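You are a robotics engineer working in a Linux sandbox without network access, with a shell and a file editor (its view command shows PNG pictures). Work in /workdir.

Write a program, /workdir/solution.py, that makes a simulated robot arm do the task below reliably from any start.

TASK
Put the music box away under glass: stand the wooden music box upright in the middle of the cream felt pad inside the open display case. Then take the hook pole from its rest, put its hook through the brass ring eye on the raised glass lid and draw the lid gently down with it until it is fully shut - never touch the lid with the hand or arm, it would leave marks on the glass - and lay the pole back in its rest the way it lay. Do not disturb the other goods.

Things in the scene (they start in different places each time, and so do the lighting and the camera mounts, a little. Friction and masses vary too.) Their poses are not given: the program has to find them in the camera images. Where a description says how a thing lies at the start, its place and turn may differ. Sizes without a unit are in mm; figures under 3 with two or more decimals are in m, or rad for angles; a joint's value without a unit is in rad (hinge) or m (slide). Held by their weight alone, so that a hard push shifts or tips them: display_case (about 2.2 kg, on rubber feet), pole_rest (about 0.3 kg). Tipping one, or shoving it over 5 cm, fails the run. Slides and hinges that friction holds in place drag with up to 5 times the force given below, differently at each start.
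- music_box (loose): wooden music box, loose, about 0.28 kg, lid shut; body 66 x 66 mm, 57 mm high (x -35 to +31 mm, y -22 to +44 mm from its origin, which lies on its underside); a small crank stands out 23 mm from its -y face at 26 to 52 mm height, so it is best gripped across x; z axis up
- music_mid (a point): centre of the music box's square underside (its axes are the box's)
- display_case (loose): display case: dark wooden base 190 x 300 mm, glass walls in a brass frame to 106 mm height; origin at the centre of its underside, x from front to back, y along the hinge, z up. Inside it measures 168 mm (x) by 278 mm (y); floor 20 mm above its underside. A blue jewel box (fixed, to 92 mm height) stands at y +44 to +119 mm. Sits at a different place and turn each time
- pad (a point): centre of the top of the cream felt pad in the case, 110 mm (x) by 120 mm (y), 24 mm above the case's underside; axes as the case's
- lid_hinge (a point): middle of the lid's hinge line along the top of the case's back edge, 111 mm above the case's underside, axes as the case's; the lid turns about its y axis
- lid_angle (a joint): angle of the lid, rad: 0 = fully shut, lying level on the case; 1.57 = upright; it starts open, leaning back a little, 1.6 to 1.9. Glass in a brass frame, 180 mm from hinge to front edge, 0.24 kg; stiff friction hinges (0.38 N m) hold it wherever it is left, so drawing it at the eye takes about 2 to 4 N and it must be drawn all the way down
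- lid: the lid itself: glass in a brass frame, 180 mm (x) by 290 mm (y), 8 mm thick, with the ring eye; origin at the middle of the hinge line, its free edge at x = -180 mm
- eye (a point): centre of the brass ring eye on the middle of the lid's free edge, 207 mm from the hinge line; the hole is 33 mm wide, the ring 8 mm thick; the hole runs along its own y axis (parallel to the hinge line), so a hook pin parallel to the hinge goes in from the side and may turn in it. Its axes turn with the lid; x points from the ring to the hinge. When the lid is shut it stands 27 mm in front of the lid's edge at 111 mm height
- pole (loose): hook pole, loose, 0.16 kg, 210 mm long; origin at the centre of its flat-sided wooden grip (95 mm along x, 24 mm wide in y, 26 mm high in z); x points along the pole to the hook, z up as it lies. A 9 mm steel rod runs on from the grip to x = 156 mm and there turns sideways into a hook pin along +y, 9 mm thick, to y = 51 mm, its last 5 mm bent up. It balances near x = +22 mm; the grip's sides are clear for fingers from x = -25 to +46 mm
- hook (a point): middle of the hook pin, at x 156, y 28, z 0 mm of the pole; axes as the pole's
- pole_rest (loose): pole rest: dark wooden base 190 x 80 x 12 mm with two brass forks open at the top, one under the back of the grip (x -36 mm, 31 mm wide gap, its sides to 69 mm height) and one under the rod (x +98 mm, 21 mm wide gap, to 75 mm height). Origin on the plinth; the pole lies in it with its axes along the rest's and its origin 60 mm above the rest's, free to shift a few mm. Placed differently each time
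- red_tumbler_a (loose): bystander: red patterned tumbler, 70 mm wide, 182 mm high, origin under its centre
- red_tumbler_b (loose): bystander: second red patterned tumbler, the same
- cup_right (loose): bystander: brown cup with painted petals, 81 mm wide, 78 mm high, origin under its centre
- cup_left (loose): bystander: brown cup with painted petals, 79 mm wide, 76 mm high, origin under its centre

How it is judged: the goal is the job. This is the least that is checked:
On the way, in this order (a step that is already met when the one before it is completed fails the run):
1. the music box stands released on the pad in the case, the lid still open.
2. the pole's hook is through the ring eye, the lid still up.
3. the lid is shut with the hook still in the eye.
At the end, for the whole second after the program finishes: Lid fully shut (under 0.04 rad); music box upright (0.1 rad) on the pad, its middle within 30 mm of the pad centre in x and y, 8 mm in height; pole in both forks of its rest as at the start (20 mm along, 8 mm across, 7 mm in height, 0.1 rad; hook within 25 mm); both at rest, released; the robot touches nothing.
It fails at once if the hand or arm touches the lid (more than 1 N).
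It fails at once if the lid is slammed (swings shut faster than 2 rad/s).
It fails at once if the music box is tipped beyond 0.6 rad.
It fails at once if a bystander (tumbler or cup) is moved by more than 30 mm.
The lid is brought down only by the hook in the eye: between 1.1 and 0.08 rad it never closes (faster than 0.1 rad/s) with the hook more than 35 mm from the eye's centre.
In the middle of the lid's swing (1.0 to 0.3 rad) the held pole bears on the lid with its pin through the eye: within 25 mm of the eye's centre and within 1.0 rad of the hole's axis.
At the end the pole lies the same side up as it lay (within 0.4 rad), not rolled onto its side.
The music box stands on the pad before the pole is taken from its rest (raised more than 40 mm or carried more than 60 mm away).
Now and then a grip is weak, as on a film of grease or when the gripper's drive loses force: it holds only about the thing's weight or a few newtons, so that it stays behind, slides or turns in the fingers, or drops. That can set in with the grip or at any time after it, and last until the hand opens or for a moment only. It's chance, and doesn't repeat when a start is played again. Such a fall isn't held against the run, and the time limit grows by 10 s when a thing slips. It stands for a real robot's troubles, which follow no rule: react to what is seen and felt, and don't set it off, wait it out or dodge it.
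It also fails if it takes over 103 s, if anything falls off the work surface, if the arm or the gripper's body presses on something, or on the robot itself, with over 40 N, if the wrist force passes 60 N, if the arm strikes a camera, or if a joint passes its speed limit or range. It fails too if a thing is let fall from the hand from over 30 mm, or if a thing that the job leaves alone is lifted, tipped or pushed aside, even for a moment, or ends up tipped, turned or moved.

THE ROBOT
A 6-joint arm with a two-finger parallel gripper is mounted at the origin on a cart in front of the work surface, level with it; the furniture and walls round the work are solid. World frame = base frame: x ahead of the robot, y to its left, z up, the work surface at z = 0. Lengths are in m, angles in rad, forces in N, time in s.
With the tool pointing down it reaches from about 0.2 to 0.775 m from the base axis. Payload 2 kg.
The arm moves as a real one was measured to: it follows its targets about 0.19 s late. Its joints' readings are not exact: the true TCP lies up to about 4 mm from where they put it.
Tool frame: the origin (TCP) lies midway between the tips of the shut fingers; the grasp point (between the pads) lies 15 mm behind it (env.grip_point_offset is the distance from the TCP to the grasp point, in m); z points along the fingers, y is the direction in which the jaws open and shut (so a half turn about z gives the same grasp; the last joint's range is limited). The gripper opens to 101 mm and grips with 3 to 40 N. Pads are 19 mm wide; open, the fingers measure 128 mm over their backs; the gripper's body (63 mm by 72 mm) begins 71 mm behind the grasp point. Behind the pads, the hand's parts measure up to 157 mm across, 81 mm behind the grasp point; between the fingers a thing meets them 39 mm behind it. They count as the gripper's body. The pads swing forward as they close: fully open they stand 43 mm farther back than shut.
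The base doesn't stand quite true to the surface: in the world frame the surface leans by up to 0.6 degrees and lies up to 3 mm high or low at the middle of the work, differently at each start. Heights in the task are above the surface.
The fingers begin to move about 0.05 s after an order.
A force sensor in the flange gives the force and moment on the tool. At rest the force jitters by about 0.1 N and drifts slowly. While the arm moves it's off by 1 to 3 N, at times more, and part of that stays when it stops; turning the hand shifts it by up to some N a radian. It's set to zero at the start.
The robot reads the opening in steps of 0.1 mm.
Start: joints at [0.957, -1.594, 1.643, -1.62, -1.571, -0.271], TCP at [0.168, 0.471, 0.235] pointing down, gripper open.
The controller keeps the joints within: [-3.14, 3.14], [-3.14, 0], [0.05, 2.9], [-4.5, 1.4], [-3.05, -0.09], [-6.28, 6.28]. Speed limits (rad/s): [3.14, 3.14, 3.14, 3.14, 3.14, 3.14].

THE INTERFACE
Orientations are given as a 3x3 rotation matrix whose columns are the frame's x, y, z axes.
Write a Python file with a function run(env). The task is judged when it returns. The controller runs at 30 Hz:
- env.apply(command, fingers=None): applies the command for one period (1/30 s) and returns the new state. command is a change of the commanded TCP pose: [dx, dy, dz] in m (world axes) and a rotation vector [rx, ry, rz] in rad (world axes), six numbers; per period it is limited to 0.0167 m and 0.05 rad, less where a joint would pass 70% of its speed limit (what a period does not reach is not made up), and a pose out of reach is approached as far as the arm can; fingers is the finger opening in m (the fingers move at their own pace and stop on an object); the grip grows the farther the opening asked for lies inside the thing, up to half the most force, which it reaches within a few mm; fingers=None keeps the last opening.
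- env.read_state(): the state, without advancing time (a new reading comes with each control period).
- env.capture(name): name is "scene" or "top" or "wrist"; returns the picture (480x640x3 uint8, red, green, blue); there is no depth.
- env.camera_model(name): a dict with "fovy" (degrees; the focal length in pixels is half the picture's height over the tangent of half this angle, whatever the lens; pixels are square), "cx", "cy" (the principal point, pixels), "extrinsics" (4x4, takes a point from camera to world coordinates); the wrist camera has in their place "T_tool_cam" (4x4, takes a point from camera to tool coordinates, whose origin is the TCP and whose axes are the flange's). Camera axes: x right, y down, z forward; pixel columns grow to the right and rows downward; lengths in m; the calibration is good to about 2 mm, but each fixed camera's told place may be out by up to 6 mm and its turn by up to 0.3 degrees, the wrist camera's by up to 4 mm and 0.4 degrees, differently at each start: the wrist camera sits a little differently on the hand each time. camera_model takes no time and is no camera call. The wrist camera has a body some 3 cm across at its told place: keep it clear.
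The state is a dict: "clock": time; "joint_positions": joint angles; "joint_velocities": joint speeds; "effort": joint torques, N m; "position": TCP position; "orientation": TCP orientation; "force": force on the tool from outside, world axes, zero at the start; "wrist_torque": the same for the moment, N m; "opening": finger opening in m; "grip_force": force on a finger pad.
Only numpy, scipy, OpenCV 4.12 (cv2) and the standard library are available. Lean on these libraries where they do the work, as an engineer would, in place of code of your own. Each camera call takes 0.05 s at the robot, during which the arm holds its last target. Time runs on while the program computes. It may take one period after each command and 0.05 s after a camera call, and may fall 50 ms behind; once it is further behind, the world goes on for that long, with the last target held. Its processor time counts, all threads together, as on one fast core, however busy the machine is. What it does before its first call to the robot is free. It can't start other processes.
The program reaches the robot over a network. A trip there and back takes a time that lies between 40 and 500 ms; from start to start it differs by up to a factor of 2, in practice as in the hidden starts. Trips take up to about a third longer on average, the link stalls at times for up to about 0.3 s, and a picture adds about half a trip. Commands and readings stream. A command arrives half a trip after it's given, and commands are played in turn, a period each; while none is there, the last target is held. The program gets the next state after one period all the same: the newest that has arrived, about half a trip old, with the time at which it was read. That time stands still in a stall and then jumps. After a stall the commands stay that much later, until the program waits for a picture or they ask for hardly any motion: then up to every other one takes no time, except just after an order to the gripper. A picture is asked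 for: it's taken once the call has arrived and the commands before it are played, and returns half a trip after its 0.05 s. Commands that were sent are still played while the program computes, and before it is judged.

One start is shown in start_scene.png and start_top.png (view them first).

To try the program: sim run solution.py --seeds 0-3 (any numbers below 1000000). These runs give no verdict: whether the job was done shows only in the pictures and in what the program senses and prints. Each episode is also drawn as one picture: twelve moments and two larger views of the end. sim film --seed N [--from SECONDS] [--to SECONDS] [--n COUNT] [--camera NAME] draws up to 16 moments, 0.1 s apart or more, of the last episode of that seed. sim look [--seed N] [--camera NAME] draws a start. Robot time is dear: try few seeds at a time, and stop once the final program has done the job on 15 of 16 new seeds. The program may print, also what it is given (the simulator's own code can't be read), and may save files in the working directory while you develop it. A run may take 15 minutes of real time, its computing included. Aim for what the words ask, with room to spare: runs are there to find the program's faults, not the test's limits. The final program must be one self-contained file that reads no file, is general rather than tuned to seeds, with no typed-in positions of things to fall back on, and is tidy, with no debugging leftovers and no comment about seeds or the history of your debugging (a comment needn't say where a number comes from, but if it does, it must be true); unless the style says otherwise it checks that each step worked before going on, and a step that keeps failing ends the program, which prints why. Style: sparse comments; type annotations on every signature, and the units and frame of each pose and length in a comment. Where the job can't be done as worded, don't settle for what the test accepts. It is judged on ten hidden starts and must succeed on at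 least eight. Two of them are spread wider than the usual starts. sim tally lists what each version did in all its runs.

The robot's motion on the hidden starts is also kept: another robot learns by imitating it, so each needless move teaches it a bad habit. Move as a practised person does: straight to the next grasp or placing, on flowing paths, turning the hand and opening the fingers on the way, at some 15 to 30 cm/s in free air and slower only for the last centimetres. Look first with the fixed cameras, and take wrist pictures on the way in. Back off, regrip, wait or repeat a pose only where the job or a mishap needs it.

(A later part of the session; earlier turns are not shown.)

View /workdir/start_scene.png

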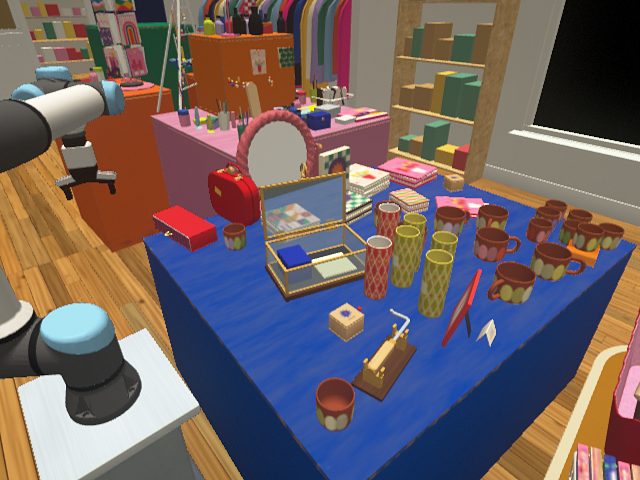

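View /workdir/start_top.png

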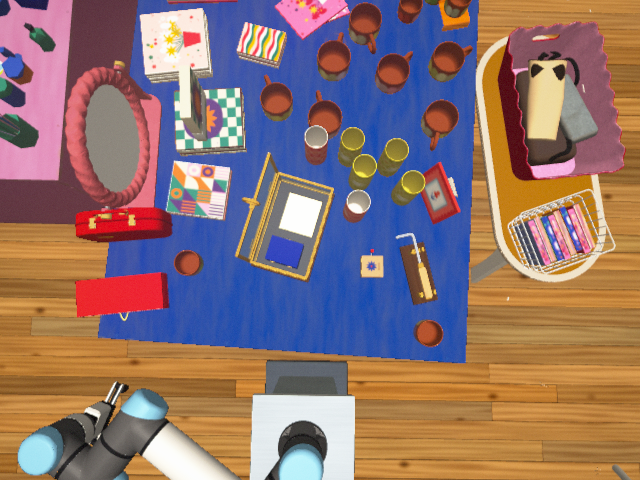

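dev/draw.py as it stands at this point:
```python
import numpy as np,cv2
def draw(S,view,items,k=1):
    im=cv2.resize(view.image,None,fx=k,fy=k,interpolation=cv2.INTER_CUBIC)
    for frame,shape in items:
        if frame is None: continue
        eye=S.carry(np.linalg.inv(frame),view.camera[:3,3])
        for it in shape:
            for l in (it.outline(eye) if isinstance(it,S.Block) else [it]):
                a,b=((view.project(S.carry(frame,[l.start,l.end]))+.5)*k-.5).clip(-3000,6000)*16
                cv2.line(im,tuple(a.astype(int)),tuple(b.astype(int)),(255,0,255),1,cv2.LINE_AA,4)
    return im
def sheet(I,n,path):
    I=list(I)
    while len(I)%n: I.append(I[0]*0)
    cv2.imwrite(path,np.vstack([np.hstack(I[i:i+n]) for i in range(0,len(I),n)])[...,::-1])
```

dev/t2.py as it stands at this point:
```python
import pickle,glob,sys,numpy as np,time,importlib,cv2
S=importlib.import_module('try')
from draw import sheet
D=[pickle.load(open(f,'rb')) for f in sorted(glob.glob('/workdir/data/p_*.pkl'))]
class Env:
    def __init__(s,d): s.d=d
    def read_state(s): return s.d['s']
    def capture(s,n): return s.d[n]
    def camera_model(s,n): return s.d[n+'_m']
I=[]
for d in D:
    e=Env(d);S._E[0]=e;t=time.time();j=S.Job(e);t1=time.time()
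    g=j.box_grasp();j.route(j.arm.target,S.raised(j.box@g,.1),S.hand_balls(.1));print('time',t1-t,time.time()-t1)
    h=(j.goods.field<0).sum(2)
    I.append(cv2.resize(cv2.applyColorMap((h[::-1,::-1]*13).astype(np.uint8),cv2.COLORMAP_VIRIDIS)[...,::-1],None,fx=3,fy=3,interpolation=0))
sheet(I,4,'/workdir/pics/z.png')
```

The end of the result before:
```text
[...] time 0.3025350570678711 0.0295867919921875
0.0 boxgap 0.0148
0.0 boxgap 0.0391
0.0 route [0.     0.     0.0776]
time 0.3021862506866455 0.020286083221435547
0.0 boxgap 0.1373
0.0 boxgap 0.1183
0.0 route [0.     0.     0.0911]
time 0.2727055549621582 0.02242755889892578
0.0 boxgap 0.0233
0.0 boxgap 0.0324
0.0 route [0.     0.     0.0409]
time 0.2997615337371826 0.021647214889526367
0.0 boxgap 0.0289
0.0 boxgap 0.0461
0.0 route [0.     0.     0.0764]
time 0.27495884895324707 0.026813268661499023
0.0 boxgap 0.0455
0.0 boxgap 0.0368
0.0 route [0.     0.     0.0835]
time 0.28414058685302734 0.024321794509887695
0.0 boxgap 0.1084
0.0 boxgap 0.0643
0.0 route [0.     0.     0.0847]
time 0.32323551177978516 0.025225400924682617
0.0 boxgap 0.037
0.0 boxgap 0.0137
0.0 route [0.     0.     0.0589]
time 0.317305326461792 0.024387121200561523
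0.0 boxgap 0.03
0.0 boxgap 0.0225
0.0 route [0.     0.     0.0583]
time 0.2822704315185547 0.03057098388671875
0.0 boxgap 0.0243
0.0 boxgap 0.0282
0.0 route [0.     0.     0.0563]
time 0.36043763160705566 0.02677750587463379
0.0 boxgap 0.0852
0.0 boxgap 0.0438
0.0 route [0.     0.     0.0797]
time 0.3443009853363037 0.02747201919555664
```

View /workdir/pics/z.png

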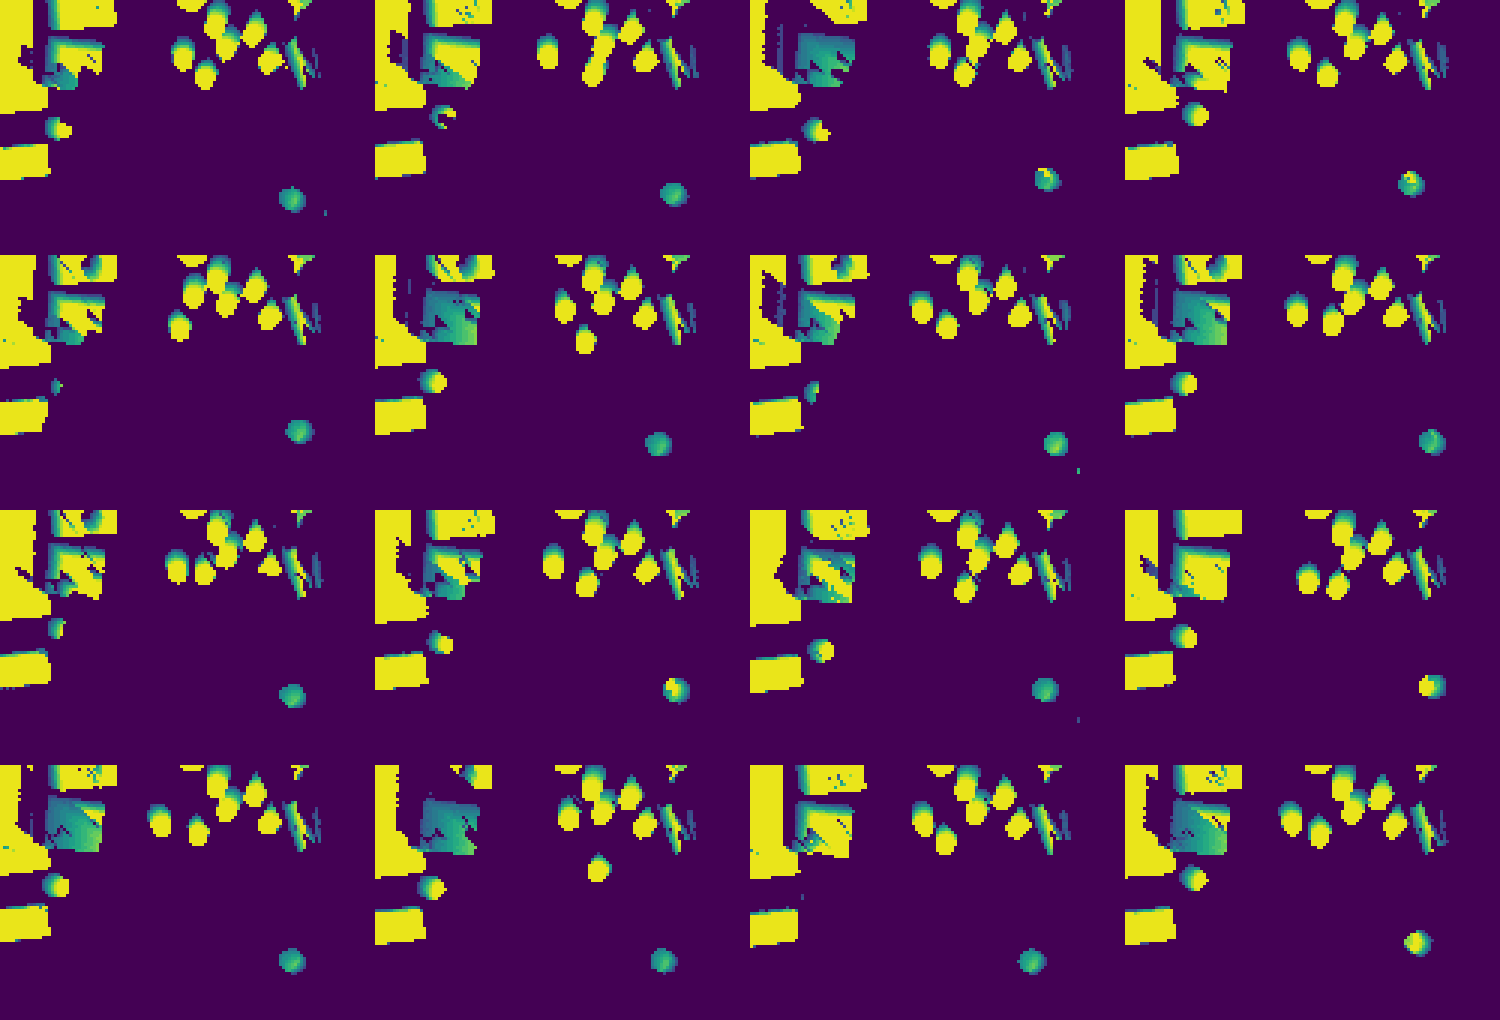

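```bash
cd /workdir; sim run dev/try.py --seeds 0-1
```

```text
seed 0: ran (36.08 s, 0.35 s of it while the program computed)
  peaks (forces smoothed over 0.04 s; joint_speed as a share of its limit): {'wrist_N': 57.79, 'joint_speed': 0.39}
  printed:
    1.0 boxgap 0.1038
    1.0 boxgap 0.0995
    1.0 route [0.    0.    0.098]
    4.3 box [ 0.3763 -0.1805  0.0008  1.6918] [ 0.3771 -0.1795  0.      1.6725] 0.9189
    5.7 route [0.13 0.   0.03]
    8.4 case [0.4925 0.1436 0.0026 1.1242] [ 0.4963  0.1424 -0.      1.1008] [1. 1.]
    10.2 route [0.     0.     0.0458]
    13.3 on pad [-0.0004  0.0016  0.      1.5739] 1.0
    13.3 rest [ 0.0004  0.0017 -0.0027  0.0121  0.0076 -0.001   0.005 ] [0.6389 1.    ]
    14.9 route [0.08   0.06   0.0131]
    18.2 case2 [0.4924 0.1443 0.0033 1.1257] [0.4925 0.1436 0.0026 1.1242] 1.8347 1.839 [0.625  0.8298]
    18.2 held [ 0.0001 -0.0002  0.0001 -0.0007 -0.0054  0.0008] [0.7931]
    19.8 hooked 19.7583
    20.2 held [ 0.0001 -0.      0.0001  0.0026  0.0031  0.    ] [0.8966]
    23.4 held [ 0.0008 -0.      0.0003  0.0026 -0.0354 -0.0024] [0.6207]
    23.4 lid 23.3833 1.0 1.0398 [0.4914 0.1432 0.0001 1.1176] [0.9273 0.6667]
    25.0 held [-0.0004 -0.0008  0.0003 -0.0386 -0.1642 -0.0569] [0.9355]
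    25.0 lid 25.025 0.5 0.5 [0.492  0.1434 0.0033 1.1178] [0.9375 0.    ]
    27.5 held [0. 0. 0. 0. 0. 0.] [0.]
    27.5 lid 27.4667 0.0 0.0 [0.4924 0.1443 0.0033 1.1257] [0. 0.]
    29.1 route [0.04   0.     0.0098]
    31.7 held [-0.0011 -0.     -0.0003 -0.0001  0.0493  0.0001] [0.0333]
    /workdir/data/r_14409474.pkl
seed 1: ran (33.52 s, 0.39 s of it while the program computed)
  peaks (forces smoothed over 0.04 s; joint_speed as a share of its limit): {'wrist_N': 51.23, 'joint_speed': 0.41}
  printed:
    0.9 boxgap 0.0287
    0.9 boxgap 0.0874
    0.9 route [0.     0.     0.0666]
    3.7 box [ 0.4844 -0.024  -0.0013  3.1096] [ 0.4777 -0.0158  0.      3.0791] 0.9189
    5.1 route [0.13   0.     0.0242]
    7.3 case [ 0.5594  0.1645 -0.0016  1.4446] [ 0.5612  0.1609 -0.      1.4265] [1.     0.7143]
    9.2 route [0.     0.     0.0455]
    11.9 on pad [0.0025 0.0002 0.     1.572 ] 1.0
    11.9 rest [-0.0018 -0.     -0.0034  0.0086  0.0004 -0.0004  0.0026] [0.6389 1.    ]
    13.5 route [0.04   0.06   0.0131]
    16.4 case2 [ 0.56    0.1615 -0.0016  1.4455] [ 0.5594  0.1645 -0.0016  1.4446] 1.7015 1.6832 [0.662  0.7447]
    16.4 held [ 0.0002 -0.0008  0.0003  0.0007 -0.0045  0.0004] [0.7931]
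    17.9 hooked 17.9083
    18.3 held [ 0.0001 -0.0001  0.0001 -0.0008  0.0017  0.0027] [0.8966]
    21.0 held [ 0.0005  0.0002  0.0002  0.0002 -0.0505 -0.0053] [0.5517]
    21.0 lid 21.0167 1.0 1.0365 [ 0.5583  0.1616 -0.0038  1.4428] [0.9182 0.7778]
    22.5 held [-0.0003 -0.0008  0.0002  0.     -0.0188 -0.0633] [0.5333]
    22.5 lid 22.4833 0.5 0.5 [ 0.56    0.1621 -0.0016  1.4459] [0.9375 0.    ]
    24.7 held [0. 0. 0. 0. 0. 0.] [0.]
    24.7 lid 24.7 0.0 0.0 [ 0.56    0.1615 -0.0016  1.4455] [0. 0.]
    26.4 route [0.19   0.     0.0153]
    29.2 held [0. 0. 0. 0. 0. 0.] [0.]
    /workdir/data/r_14408906.pkl
seed 0 drawn, picture: /workdir/pics/film_19_0.png
seed 1 drawn, picture: /workdir/pics/film_19_1.png
2 run
```

```bash
cd /workdir; cat > dev/show.py <<'E'
import pickle,sys,numpy as np,cv2
from draw import sheet
np.set_printoptions(suppress=True,precision=3,linewidth=200)
V,log=pickle.load(open('/workdir/data/r_%s.pkl'%sys.argv[1],'rb'))
I=[]
for v in V[3:]:
    im=v['im'].copy();cv2.putText(im,'%.1f'%v['s']['clock'],(5,470),0,1,(255,255,255),2);I.append(im)
sheet(I,4 if len(I)>9 else 3,'/workdir/pics/z.png')
R0=log[0]['orientation'];n=next(i for i,s in enumerate(log) if s['grip_force']>1)
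A=np.vstack([s['orientation']-R0 for s in log[:n]]+[np.eye(3)*.3]);f=np.concatenate([s['force'] for s in log[:n]]+[np.zeros(3)]);b=np.linalg.lstsq(A,f,rcond=None)[0]
if len(sys.argv)>2:
  for s in log[::int(sys.argv[4])]:
    if float(sys.argv[2])<s['clock']<float(sys.argv[3]):
        F=s['force']-(s['orientation']-R0)@b
        print('%.2f'%s['clock'],s['position'],'F',F.round(1),'Ft',(s['orientation'].T@F).round(1),'o %.1f g %.1f'%(s['opening']*1e3,s['grip_force']))
E
python3 dev/show.py 14409474 19.5 28 4
```

View /workdir/pics/z.png

View /workdir/pics/film_19_0.png

```text
19.62 [0.535 0.147 0.332] F [ 0.1  0.3 -1.5] Ft [-0.3 -0.1  1.5] o 23.5 g 20.0
19.76 [0.528 0.15  0.332] F [-0.5 -0.5 -1.6] Ft [-1.2 -0.2  1.2] o 23.5 g 20.0
19.89 [0.525 0.152 0.332] F [-0.6 -0.4 -1.7] Ft [-1.3 -0.4  1.3] o 23.5 g 20.0
20.48 [0.523 0.153 0.332] F [ 0.1 -0.2 -1.5] Ft [-0.7  0.2  1.4] o 23.5 g 20.0
20.62 [0.523 0.153 0.332] F [ 0.2 -0.  -1.6] Ft [-0.6  0.1  1.5] o 23.5 g 20.0
20.75 [0.523 0.152 0.332] F [-0.1  0.1 -1.6] Ft [-0.7 -0.1  1.5] o 23.5 g 20.0
20.88 [0.521 0.149 0.334] F [-0.1  0.  -2. ] Ft [-0.8 -0.1  1.8] o 23.5 g 20.0
21.02 [0.518 0.143 0.336] F [ 2.   5.2 -3.6] Ft [ 3.5 -0.5  5.6] o 23.5 g 19.5
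21.15 [0.514 0.135 0.338] F [ 2.4  5.  -3.9] Ft [ 3.4 -0.   5.9] o 23.5 g 19.4
21.28 [0.51  0.126 0.34 ] F [ 1.7  6.2 -4.1] Ft [ 4.  -1.1  6.4] o 23.5 g 19.4
21.42 [0.505 0.116 0.341] F [ 2.   5.8 -3.6] Ft [ 4.1 -0.7  5.8] o 23.5 g 19.4
21.55 [0.501 0.107 0.341] F [ 0.8  5.6 -3.8] Ft [ 3.3 -1.7  5.7] o 23.5 g 19.5
21.68 [0.496 0.097 0.341] F [ 1.8  5.7 -3.9] Ft [ 3.8 -0.8  6. ] o 23.5 g 19.5
21.82 [0.492 0.087 0.34 ] F [ 2.8  5.5 -3.4] Ft [4.2 0.2 5.6] o 23.5 g 19.5
21.95 [0.487 0.078 0.339] F [ 1.8  5.7 -3.2] Ft [ 4.  -0.8  5.4] o 23.5 g 19.5
22.08 [0.483 0.069 0.337] F [ 2.2  4.5 -2.4] Ft [3.6 0.1 4.3] o 23.5 g 19.6
22.22 [0.478 0.059 0.335] F [ 1.7  5.1 -2.7] Ft [ 3.7 -0.6  4.6] o 23.5 g 19.6
22.36 [0.473 0.049 0.332] F [ 1.3  6.2 -2.2] Ft [ 4.6 -1.5  4.6] o 23.5 g 19.6
22.48 [0.469 0.041 0.329] F [ 0.7  4.6 -1.8] Ft [ 3.3 -1.3  3.5] o 23.5 g 19.7
22.62 [0.465 0.032 0.326] F [ 0.2  4.5 -1.4] Ft [ 3.2 -1.8  2.9] o 23.5 g 19.7
22.75 [0.46  0.022 0.324] F [ 1.3  5.3 -1.1] Ft [ 4.6 -1.1  3.1] o 23.5 g 19.8
22.88 [0.456 0.013 0.324] F [ 2.5  5.8 -1.1] Ft [ 5.5 -0.3  3.2] o 23.5 g 19.8
23.02 [0.452 0.006 0.323] F [ 0.9  5.1 -1. ] Ft [ 4.5 -1.4  2.4] o 23.5 g 19.9
23.15 [0.451 0.002 0.323] F [ 1.9  5.4 -1.9] Ft [ 5.  -0.6  3.3] o 23.5 g 19.9
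23.52 [ 0.45  -0.     0.323] F [ 1.5  5.6 -1.6] Ft [ 5.1 -1.   3. ] o 23.5 g 19.9
23.65 [ 0.45  -0.     0.323] F [ 1.4  4.8 -1.6] Ft [ 4.4 -0.8  2.8] o 23.5 g 19.9
23.78 [ 0.449 -0.001  0.323] F [ 2.5  5.3 -1.2] Ft [ 5.4 -0.   2.6] o 23.5 g 19.9
23.92 [ 0.447 -0.005  0.322] F [ 2.8  4.7 -2.2] Ft [4.8 0.5 3.2] o 23.5 g 19.9
24.05 [ 0.444 -0.011  0.319] F [ 1.8  6.5 -2.7] Ft [ 6.2 -1.1  3.6] o 23.5 g 20.0
24.06 [ 0.444 -0.012  0.319] F [ 2.   5.9 -3. ] Ft [ 5.7 -0.7  3.9] o 23.5 g 20.0
24.32 [ 0.438 -0.024  0.31 ] F [ 2.4  5.8 -0.8] Ft [ 6.3 -0.3  0.8] o 23.5 g 20.2
24.45 [ 0.437 -0.026  0.309] F [ 1.   5.2 -1.4] Ft [ 5.2 -1.3  1.2] o 23.5 g 20.2
24.58 [ 0.436 -0.03   0.305] F [1.4 3.8 1. ] Ft [ 4.  -0.4 -1.3] o 23.5 g 20.4
25.06 [ 0.433 -0.035  0.291] F [1.  2.3 0.2] Ft [ 2.4 -0.  -0.7] o 23.5 g 20.5
25.19 [ 0.433 -0.035  0.29 ] F [ 0.9  2.5 -0. ] Ft [ 2.6 -0.3 -0.6] o 23.5 g 20.5
25.32 [ 0.433 -0.035  0.29 ] F [0.7 2.5 0.1] Ft [ 2.5 -0.5 -0.7] o 23.5 g 20.5
25.46 [ 0.433 -0.036  0.29 ] F [1.  2.4 0. ] Ft [ 2.5 -0.1 -0.6] o 23.5 g 20.6
25.59 [ 0.431 -0.036  0.289] F [2.2 1.5 0.4] Ft [ 2.   1.4 -1.1] o 23.5 g 20.6
25.73 [ 0.431 -0.037  0.284] F [-0.7  2.2  1.7] Ft [ 0.9 -1.7 -2.1] o 23.5 g 20.6
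25.86 [ 0.431 -0.036  0.276] F [0.5 0.7 1.1] Ft [ 0.3  0.  -1.4] o 23.5 g 20.6
25.99 [ 0.432 -0.034  0.267] F [-1.5 -0.4  1.7] Ft [-1.7 -1.3 -0.9] o 23.5 g 20.5
26.13 [ 0.433 -0.031  0.256] F [-1.4 -4.8  0.4] Ft [-4.3  0.8  2.5] o 23.5 g 20.2
26.26 [ 0.435 -0.028  0.248] F [-4.3 -8.1  0.2] Ft [-7.3 -0.3  5.6] o 23.5 g 20.1
26.39 [ 0.436 -0.025  0.241] F [-3.9 -8.2  0.2] Ft [-7.1  0.2  5.8] o 23.5 g 20.9
26.53 [ 0.438 -0.022  0.235] F [-4.3 -5.9 -1. ] Ft [-4.6 -1.1  5.7] o 23.5 g 21.2
26.66 [ 0.438 -0.02   0.232] F [-4.6 -5.1 -0.2] Ft [-4.5 -1.8  4.8] o 23.5 g 21.0
26.79 [ 0.439 -0.018  0.228] F [-4.7 -6.2 -1.2] Ft [-4.5 -1.3  6.3] o 23.5 g 20.2
26.92 [ 0.44  -0.016  0.225] F [-4.  -5.4 -1.8] Ft [-3.3 -1.   6. ] o 23.5 g 19.8
26.92 [ 0.44  -0.016  0.225] F [-4.  -5.4 -1.8] Ft [-3.3 -1.   6. ] o 23.5 g 19.8
27.50 [ 0.441 -0.014  0.221] F [-3.3 -5.3 -1.8] Ft [-2.9 -0.4  5.7] o 23.5 g 19.7
27.63 [ 0.441 -0.014  0.221] F [-3.4 -5.3 -1.7] Ft [-3.  -0.5  5.7] o 23.5 g 19.7
27.77 [ 0.441 -0.014  0.221] F [-3.3 -5.3 -1.8] Ft [-2.9 -0.4  5.8] o 23.5 g 19.7
27.89 [ 0.441 -0.014  0.222] F [-2.9 -5.1 -2.8] Ft [-1.9 -0.1  6.2] o 23.5 g 19.6
```

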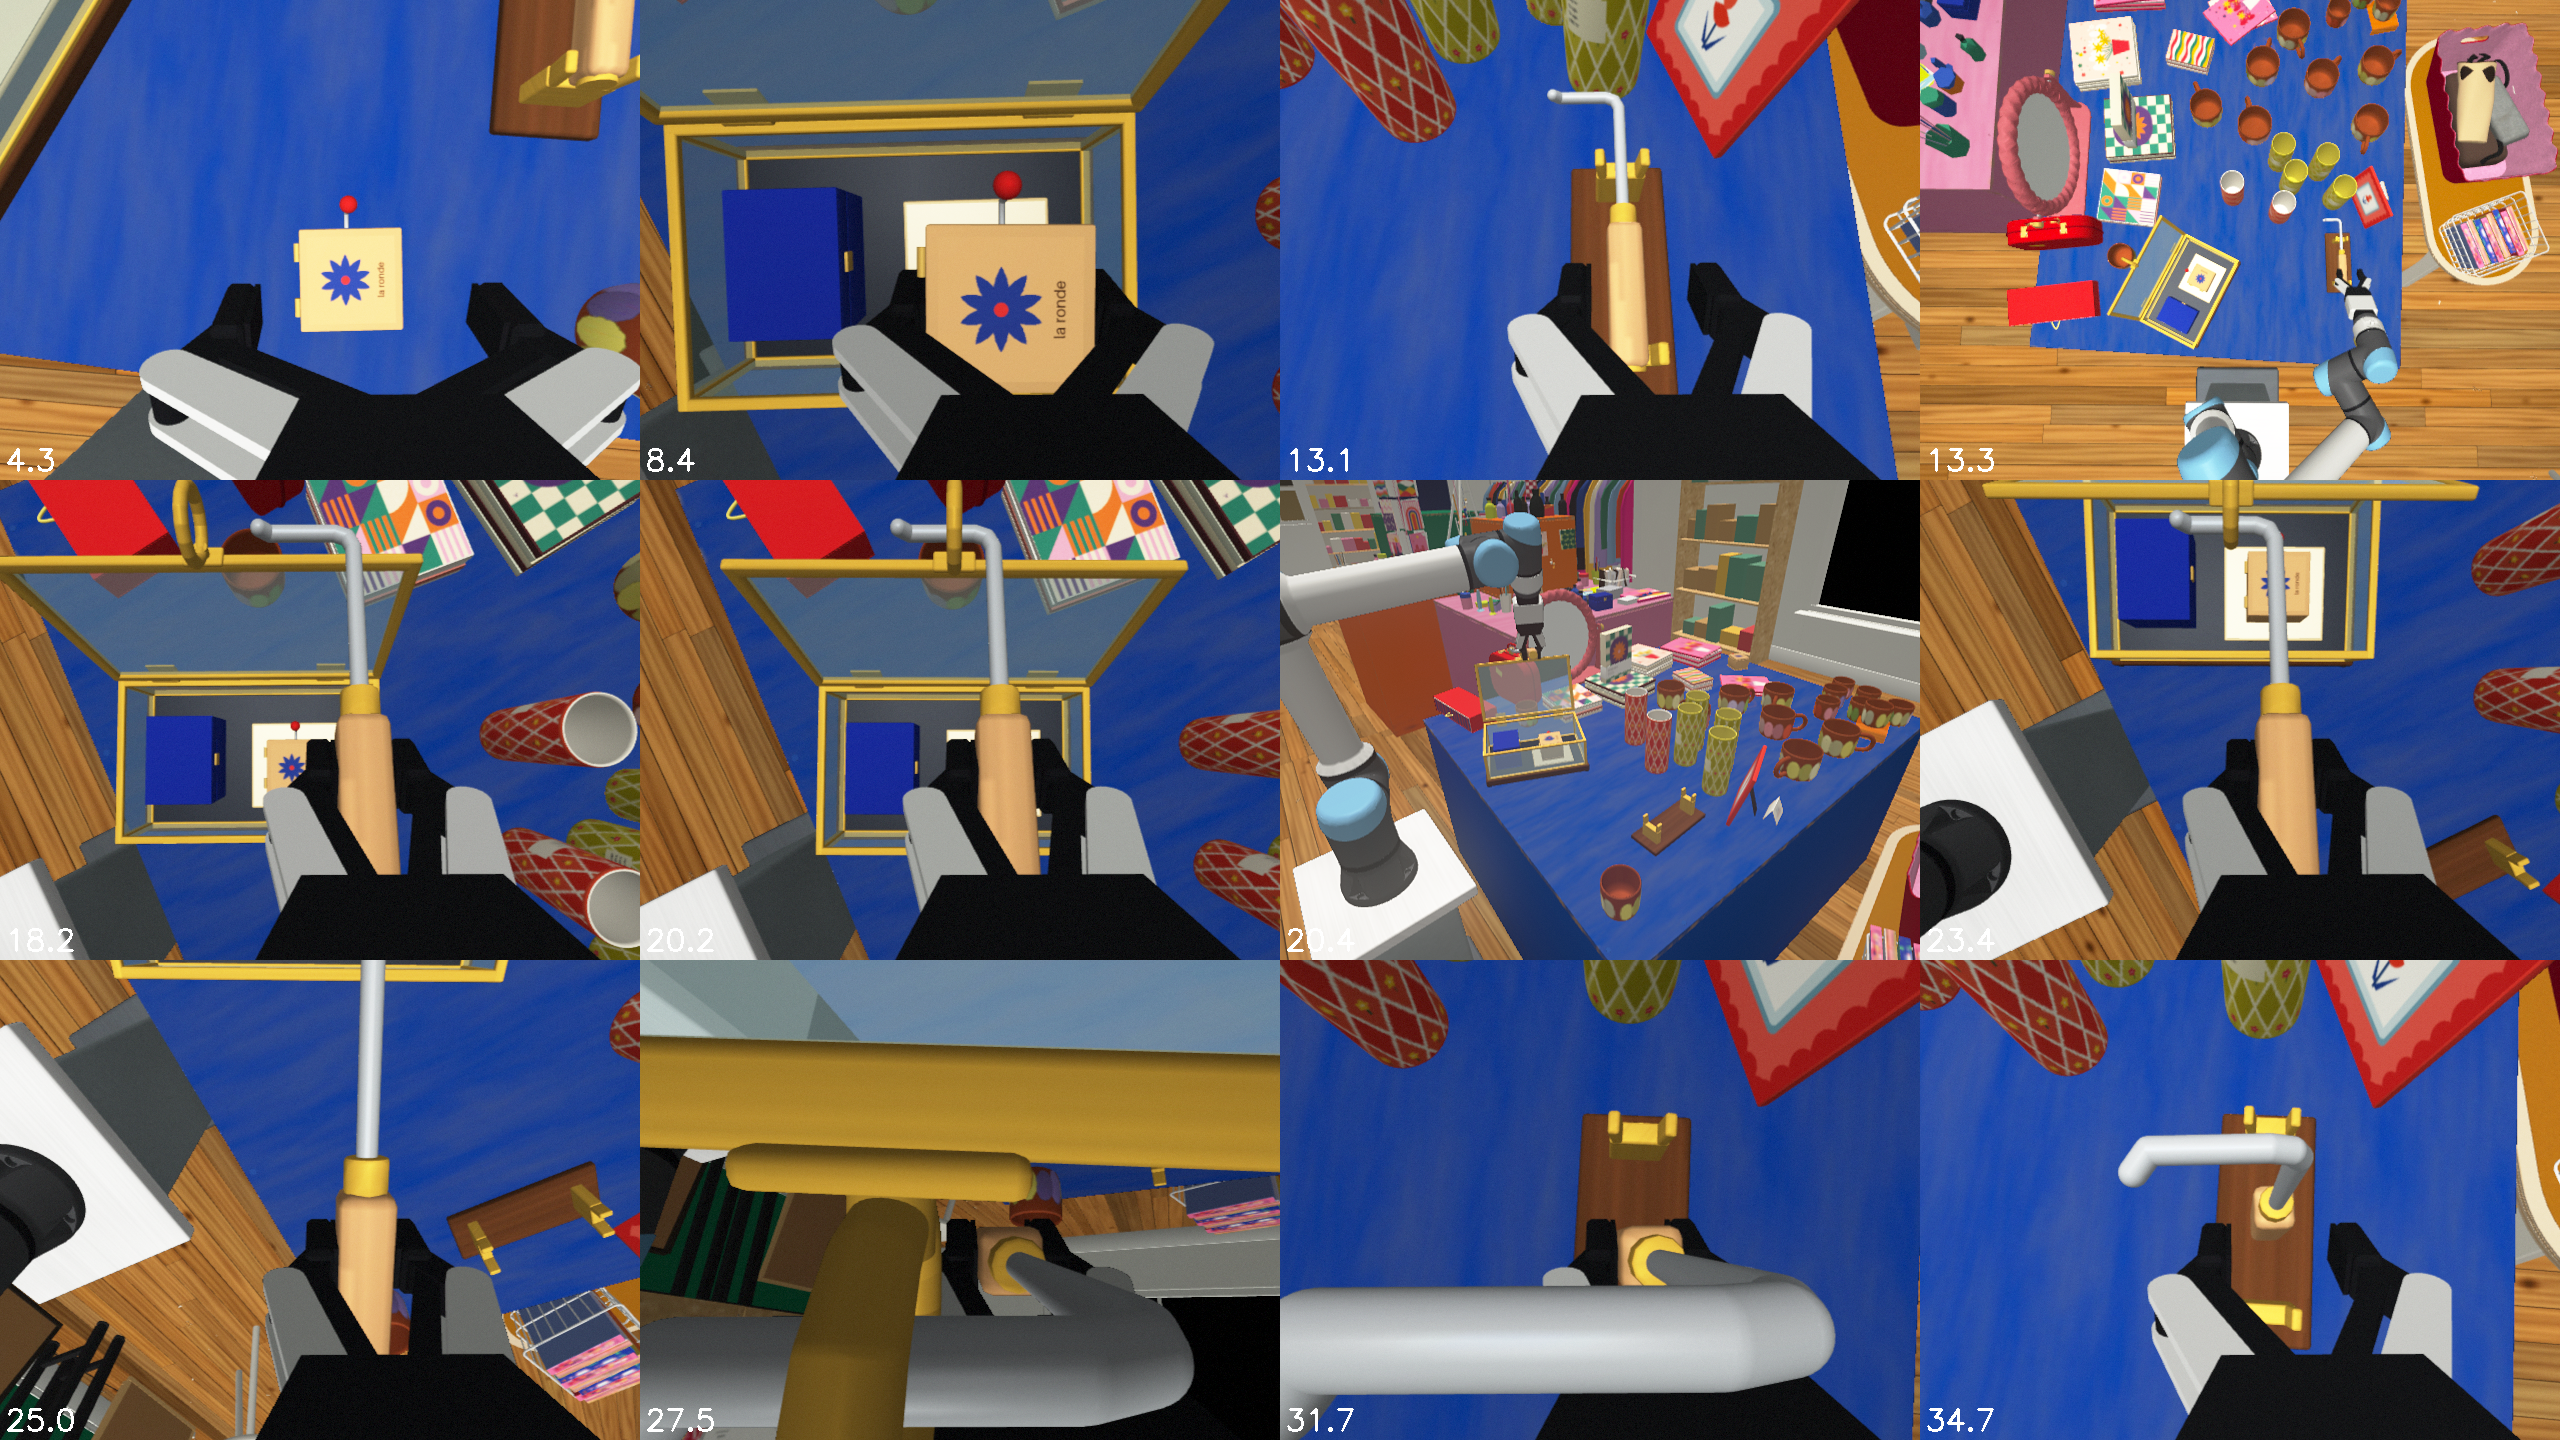

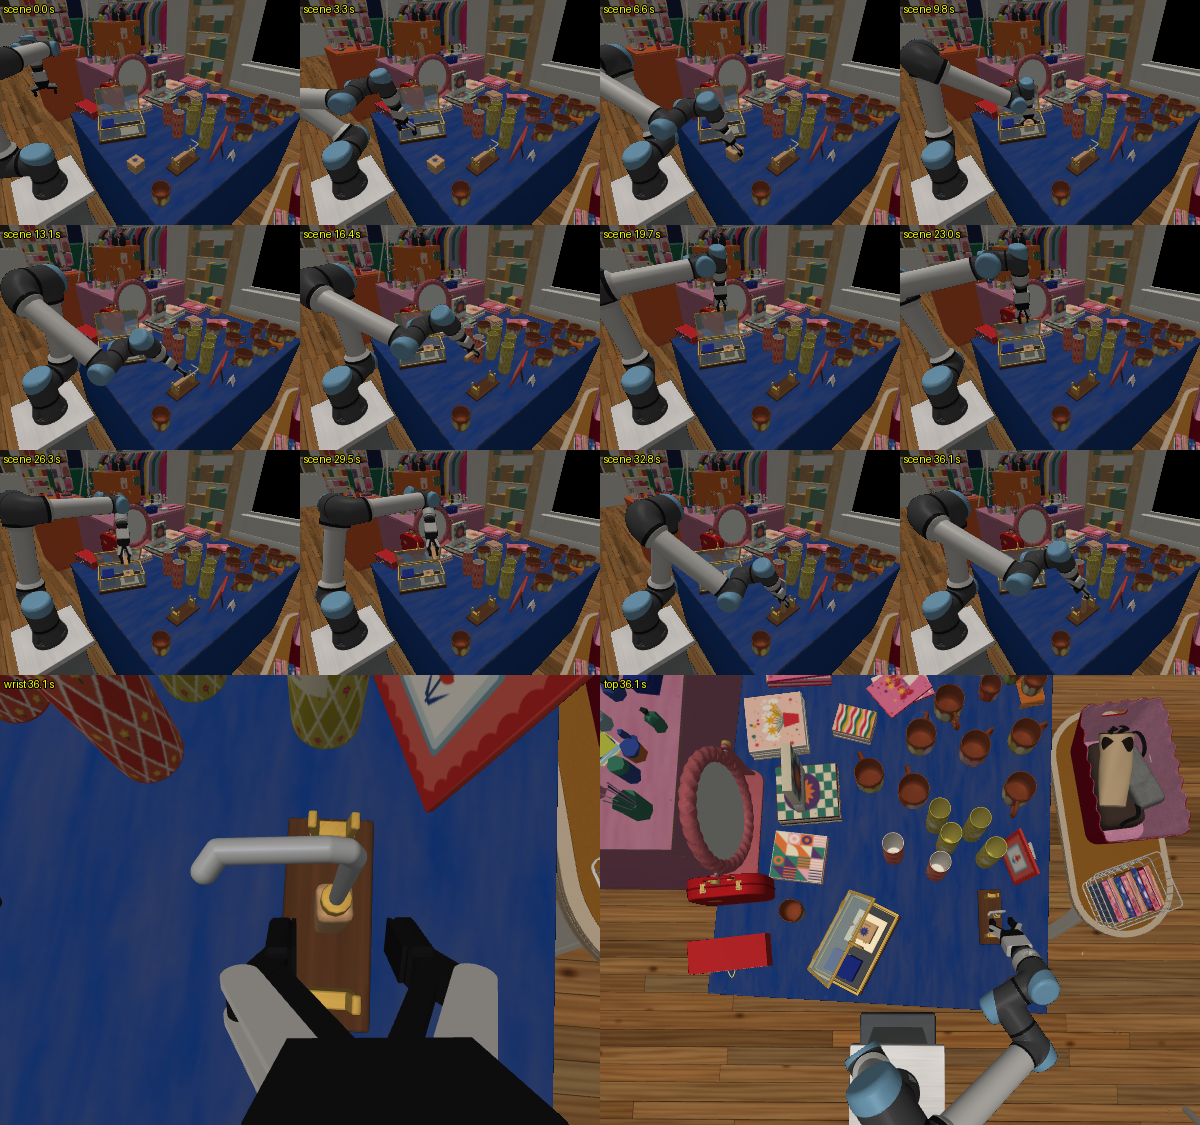

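```bash
cd /workdir; python3 dev/show.py 14408906 18.5 21 8 | head -12; cat > dev/geo4.py <<'E'
import pickle,sys,numpy as np,importlib,cv2
S=importlib.import_module('try');globals().update({k:v for k,v in vars(S).items() if k[0]!='_'})
from draw import *
I=[]
for r in ('14409474','14408906'):
  V,log=pickle.load(open('/workdir/data/r_%s.pkl'%r,'rb'))
  cam=calibrate_wrist(V[2]['im'],V[2]['m'])
  w=View(V[7]['im'],V[7]['m'],cam)
  held=np.linalg.inv(hand_pose((0.022, 0, 0), 0, POLE_LEAN) @ pose((0, 0, 0.016)))
  w.camera=np.linalg.inv(held)@cam
  im=cv2.resize(w.image,None,fx=4,fy=4,interpolation=cv2.INTER_CUBIC)
  for p in [(x,0,.009) for x in (.048,.055,.06,.065)]+[(x,.012,.013) for x in (.04,.0475)]+[(.156,y,0) for y in (0,.01,.045,.051)]+[(.156,.055,.005),(.156,.06,.005),(.1,0,0)]:
    cv2.circle(im,tuple(((w.project(np.array(p))+.5)*4).astype(int)),3,(255,0,0),-1)
  I.append(im[60:1200,900:1700])
sheet(I,2,'/workdir/pics/z.png')
E
python3 dev/geo4.py
```

View /workdir/pics/z.png

```text
18.62 [0.582 0.153 0.332] F [ 0.5 -1.5 -1.7] Ft [-2.   0.7  0.9] o 23.5 g 20.3
18.88 [0.582 0.148 0.334] F [ 0.1 -1.2 -1.3] Ft [-1.6  0.2  0.7] o 23.5 g 20.3
19.15 [0.579 0.131 0.336] F [ 0.5  3.2 -4.2] Ft [1.2 0.1 5.2] o 23.5 g 19.8
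19.41 [0.577 0.111 0.336] F [ 0.6  3.4 -3.1] Ft [1.8 0.2 4.3] o 23.5 g 19.9
19.68 [0.574 0.09  0.333] F [-1.2  3.5 -2.5] Ft [ 2.  -1.7  3.7] o 23.5 g 19.9
19.95 [0.572 0.069 0.328] F [ 0.5  4.3 -2.3] Ft [ 2.9 -0.1  3.9] o 23.5 g 19.9
20.22 [0.569 0.049 0.322] F [-0.4  4.9 -1.8] Ft [ 3.6 -1.   3.6] o 23.5 g 20.0
20.48 [0.567 0.029 0.319] F [ 0.7  4.1 -2.4] Ft [3.1 0.2 3.7] o 23.5 g 20.1
20.75 [0.565 0.014 0.318] F [ 0.2  5.  -1.7] Ft [ 4.3 -0.4  3. ] o 23.5 g 20.2
```

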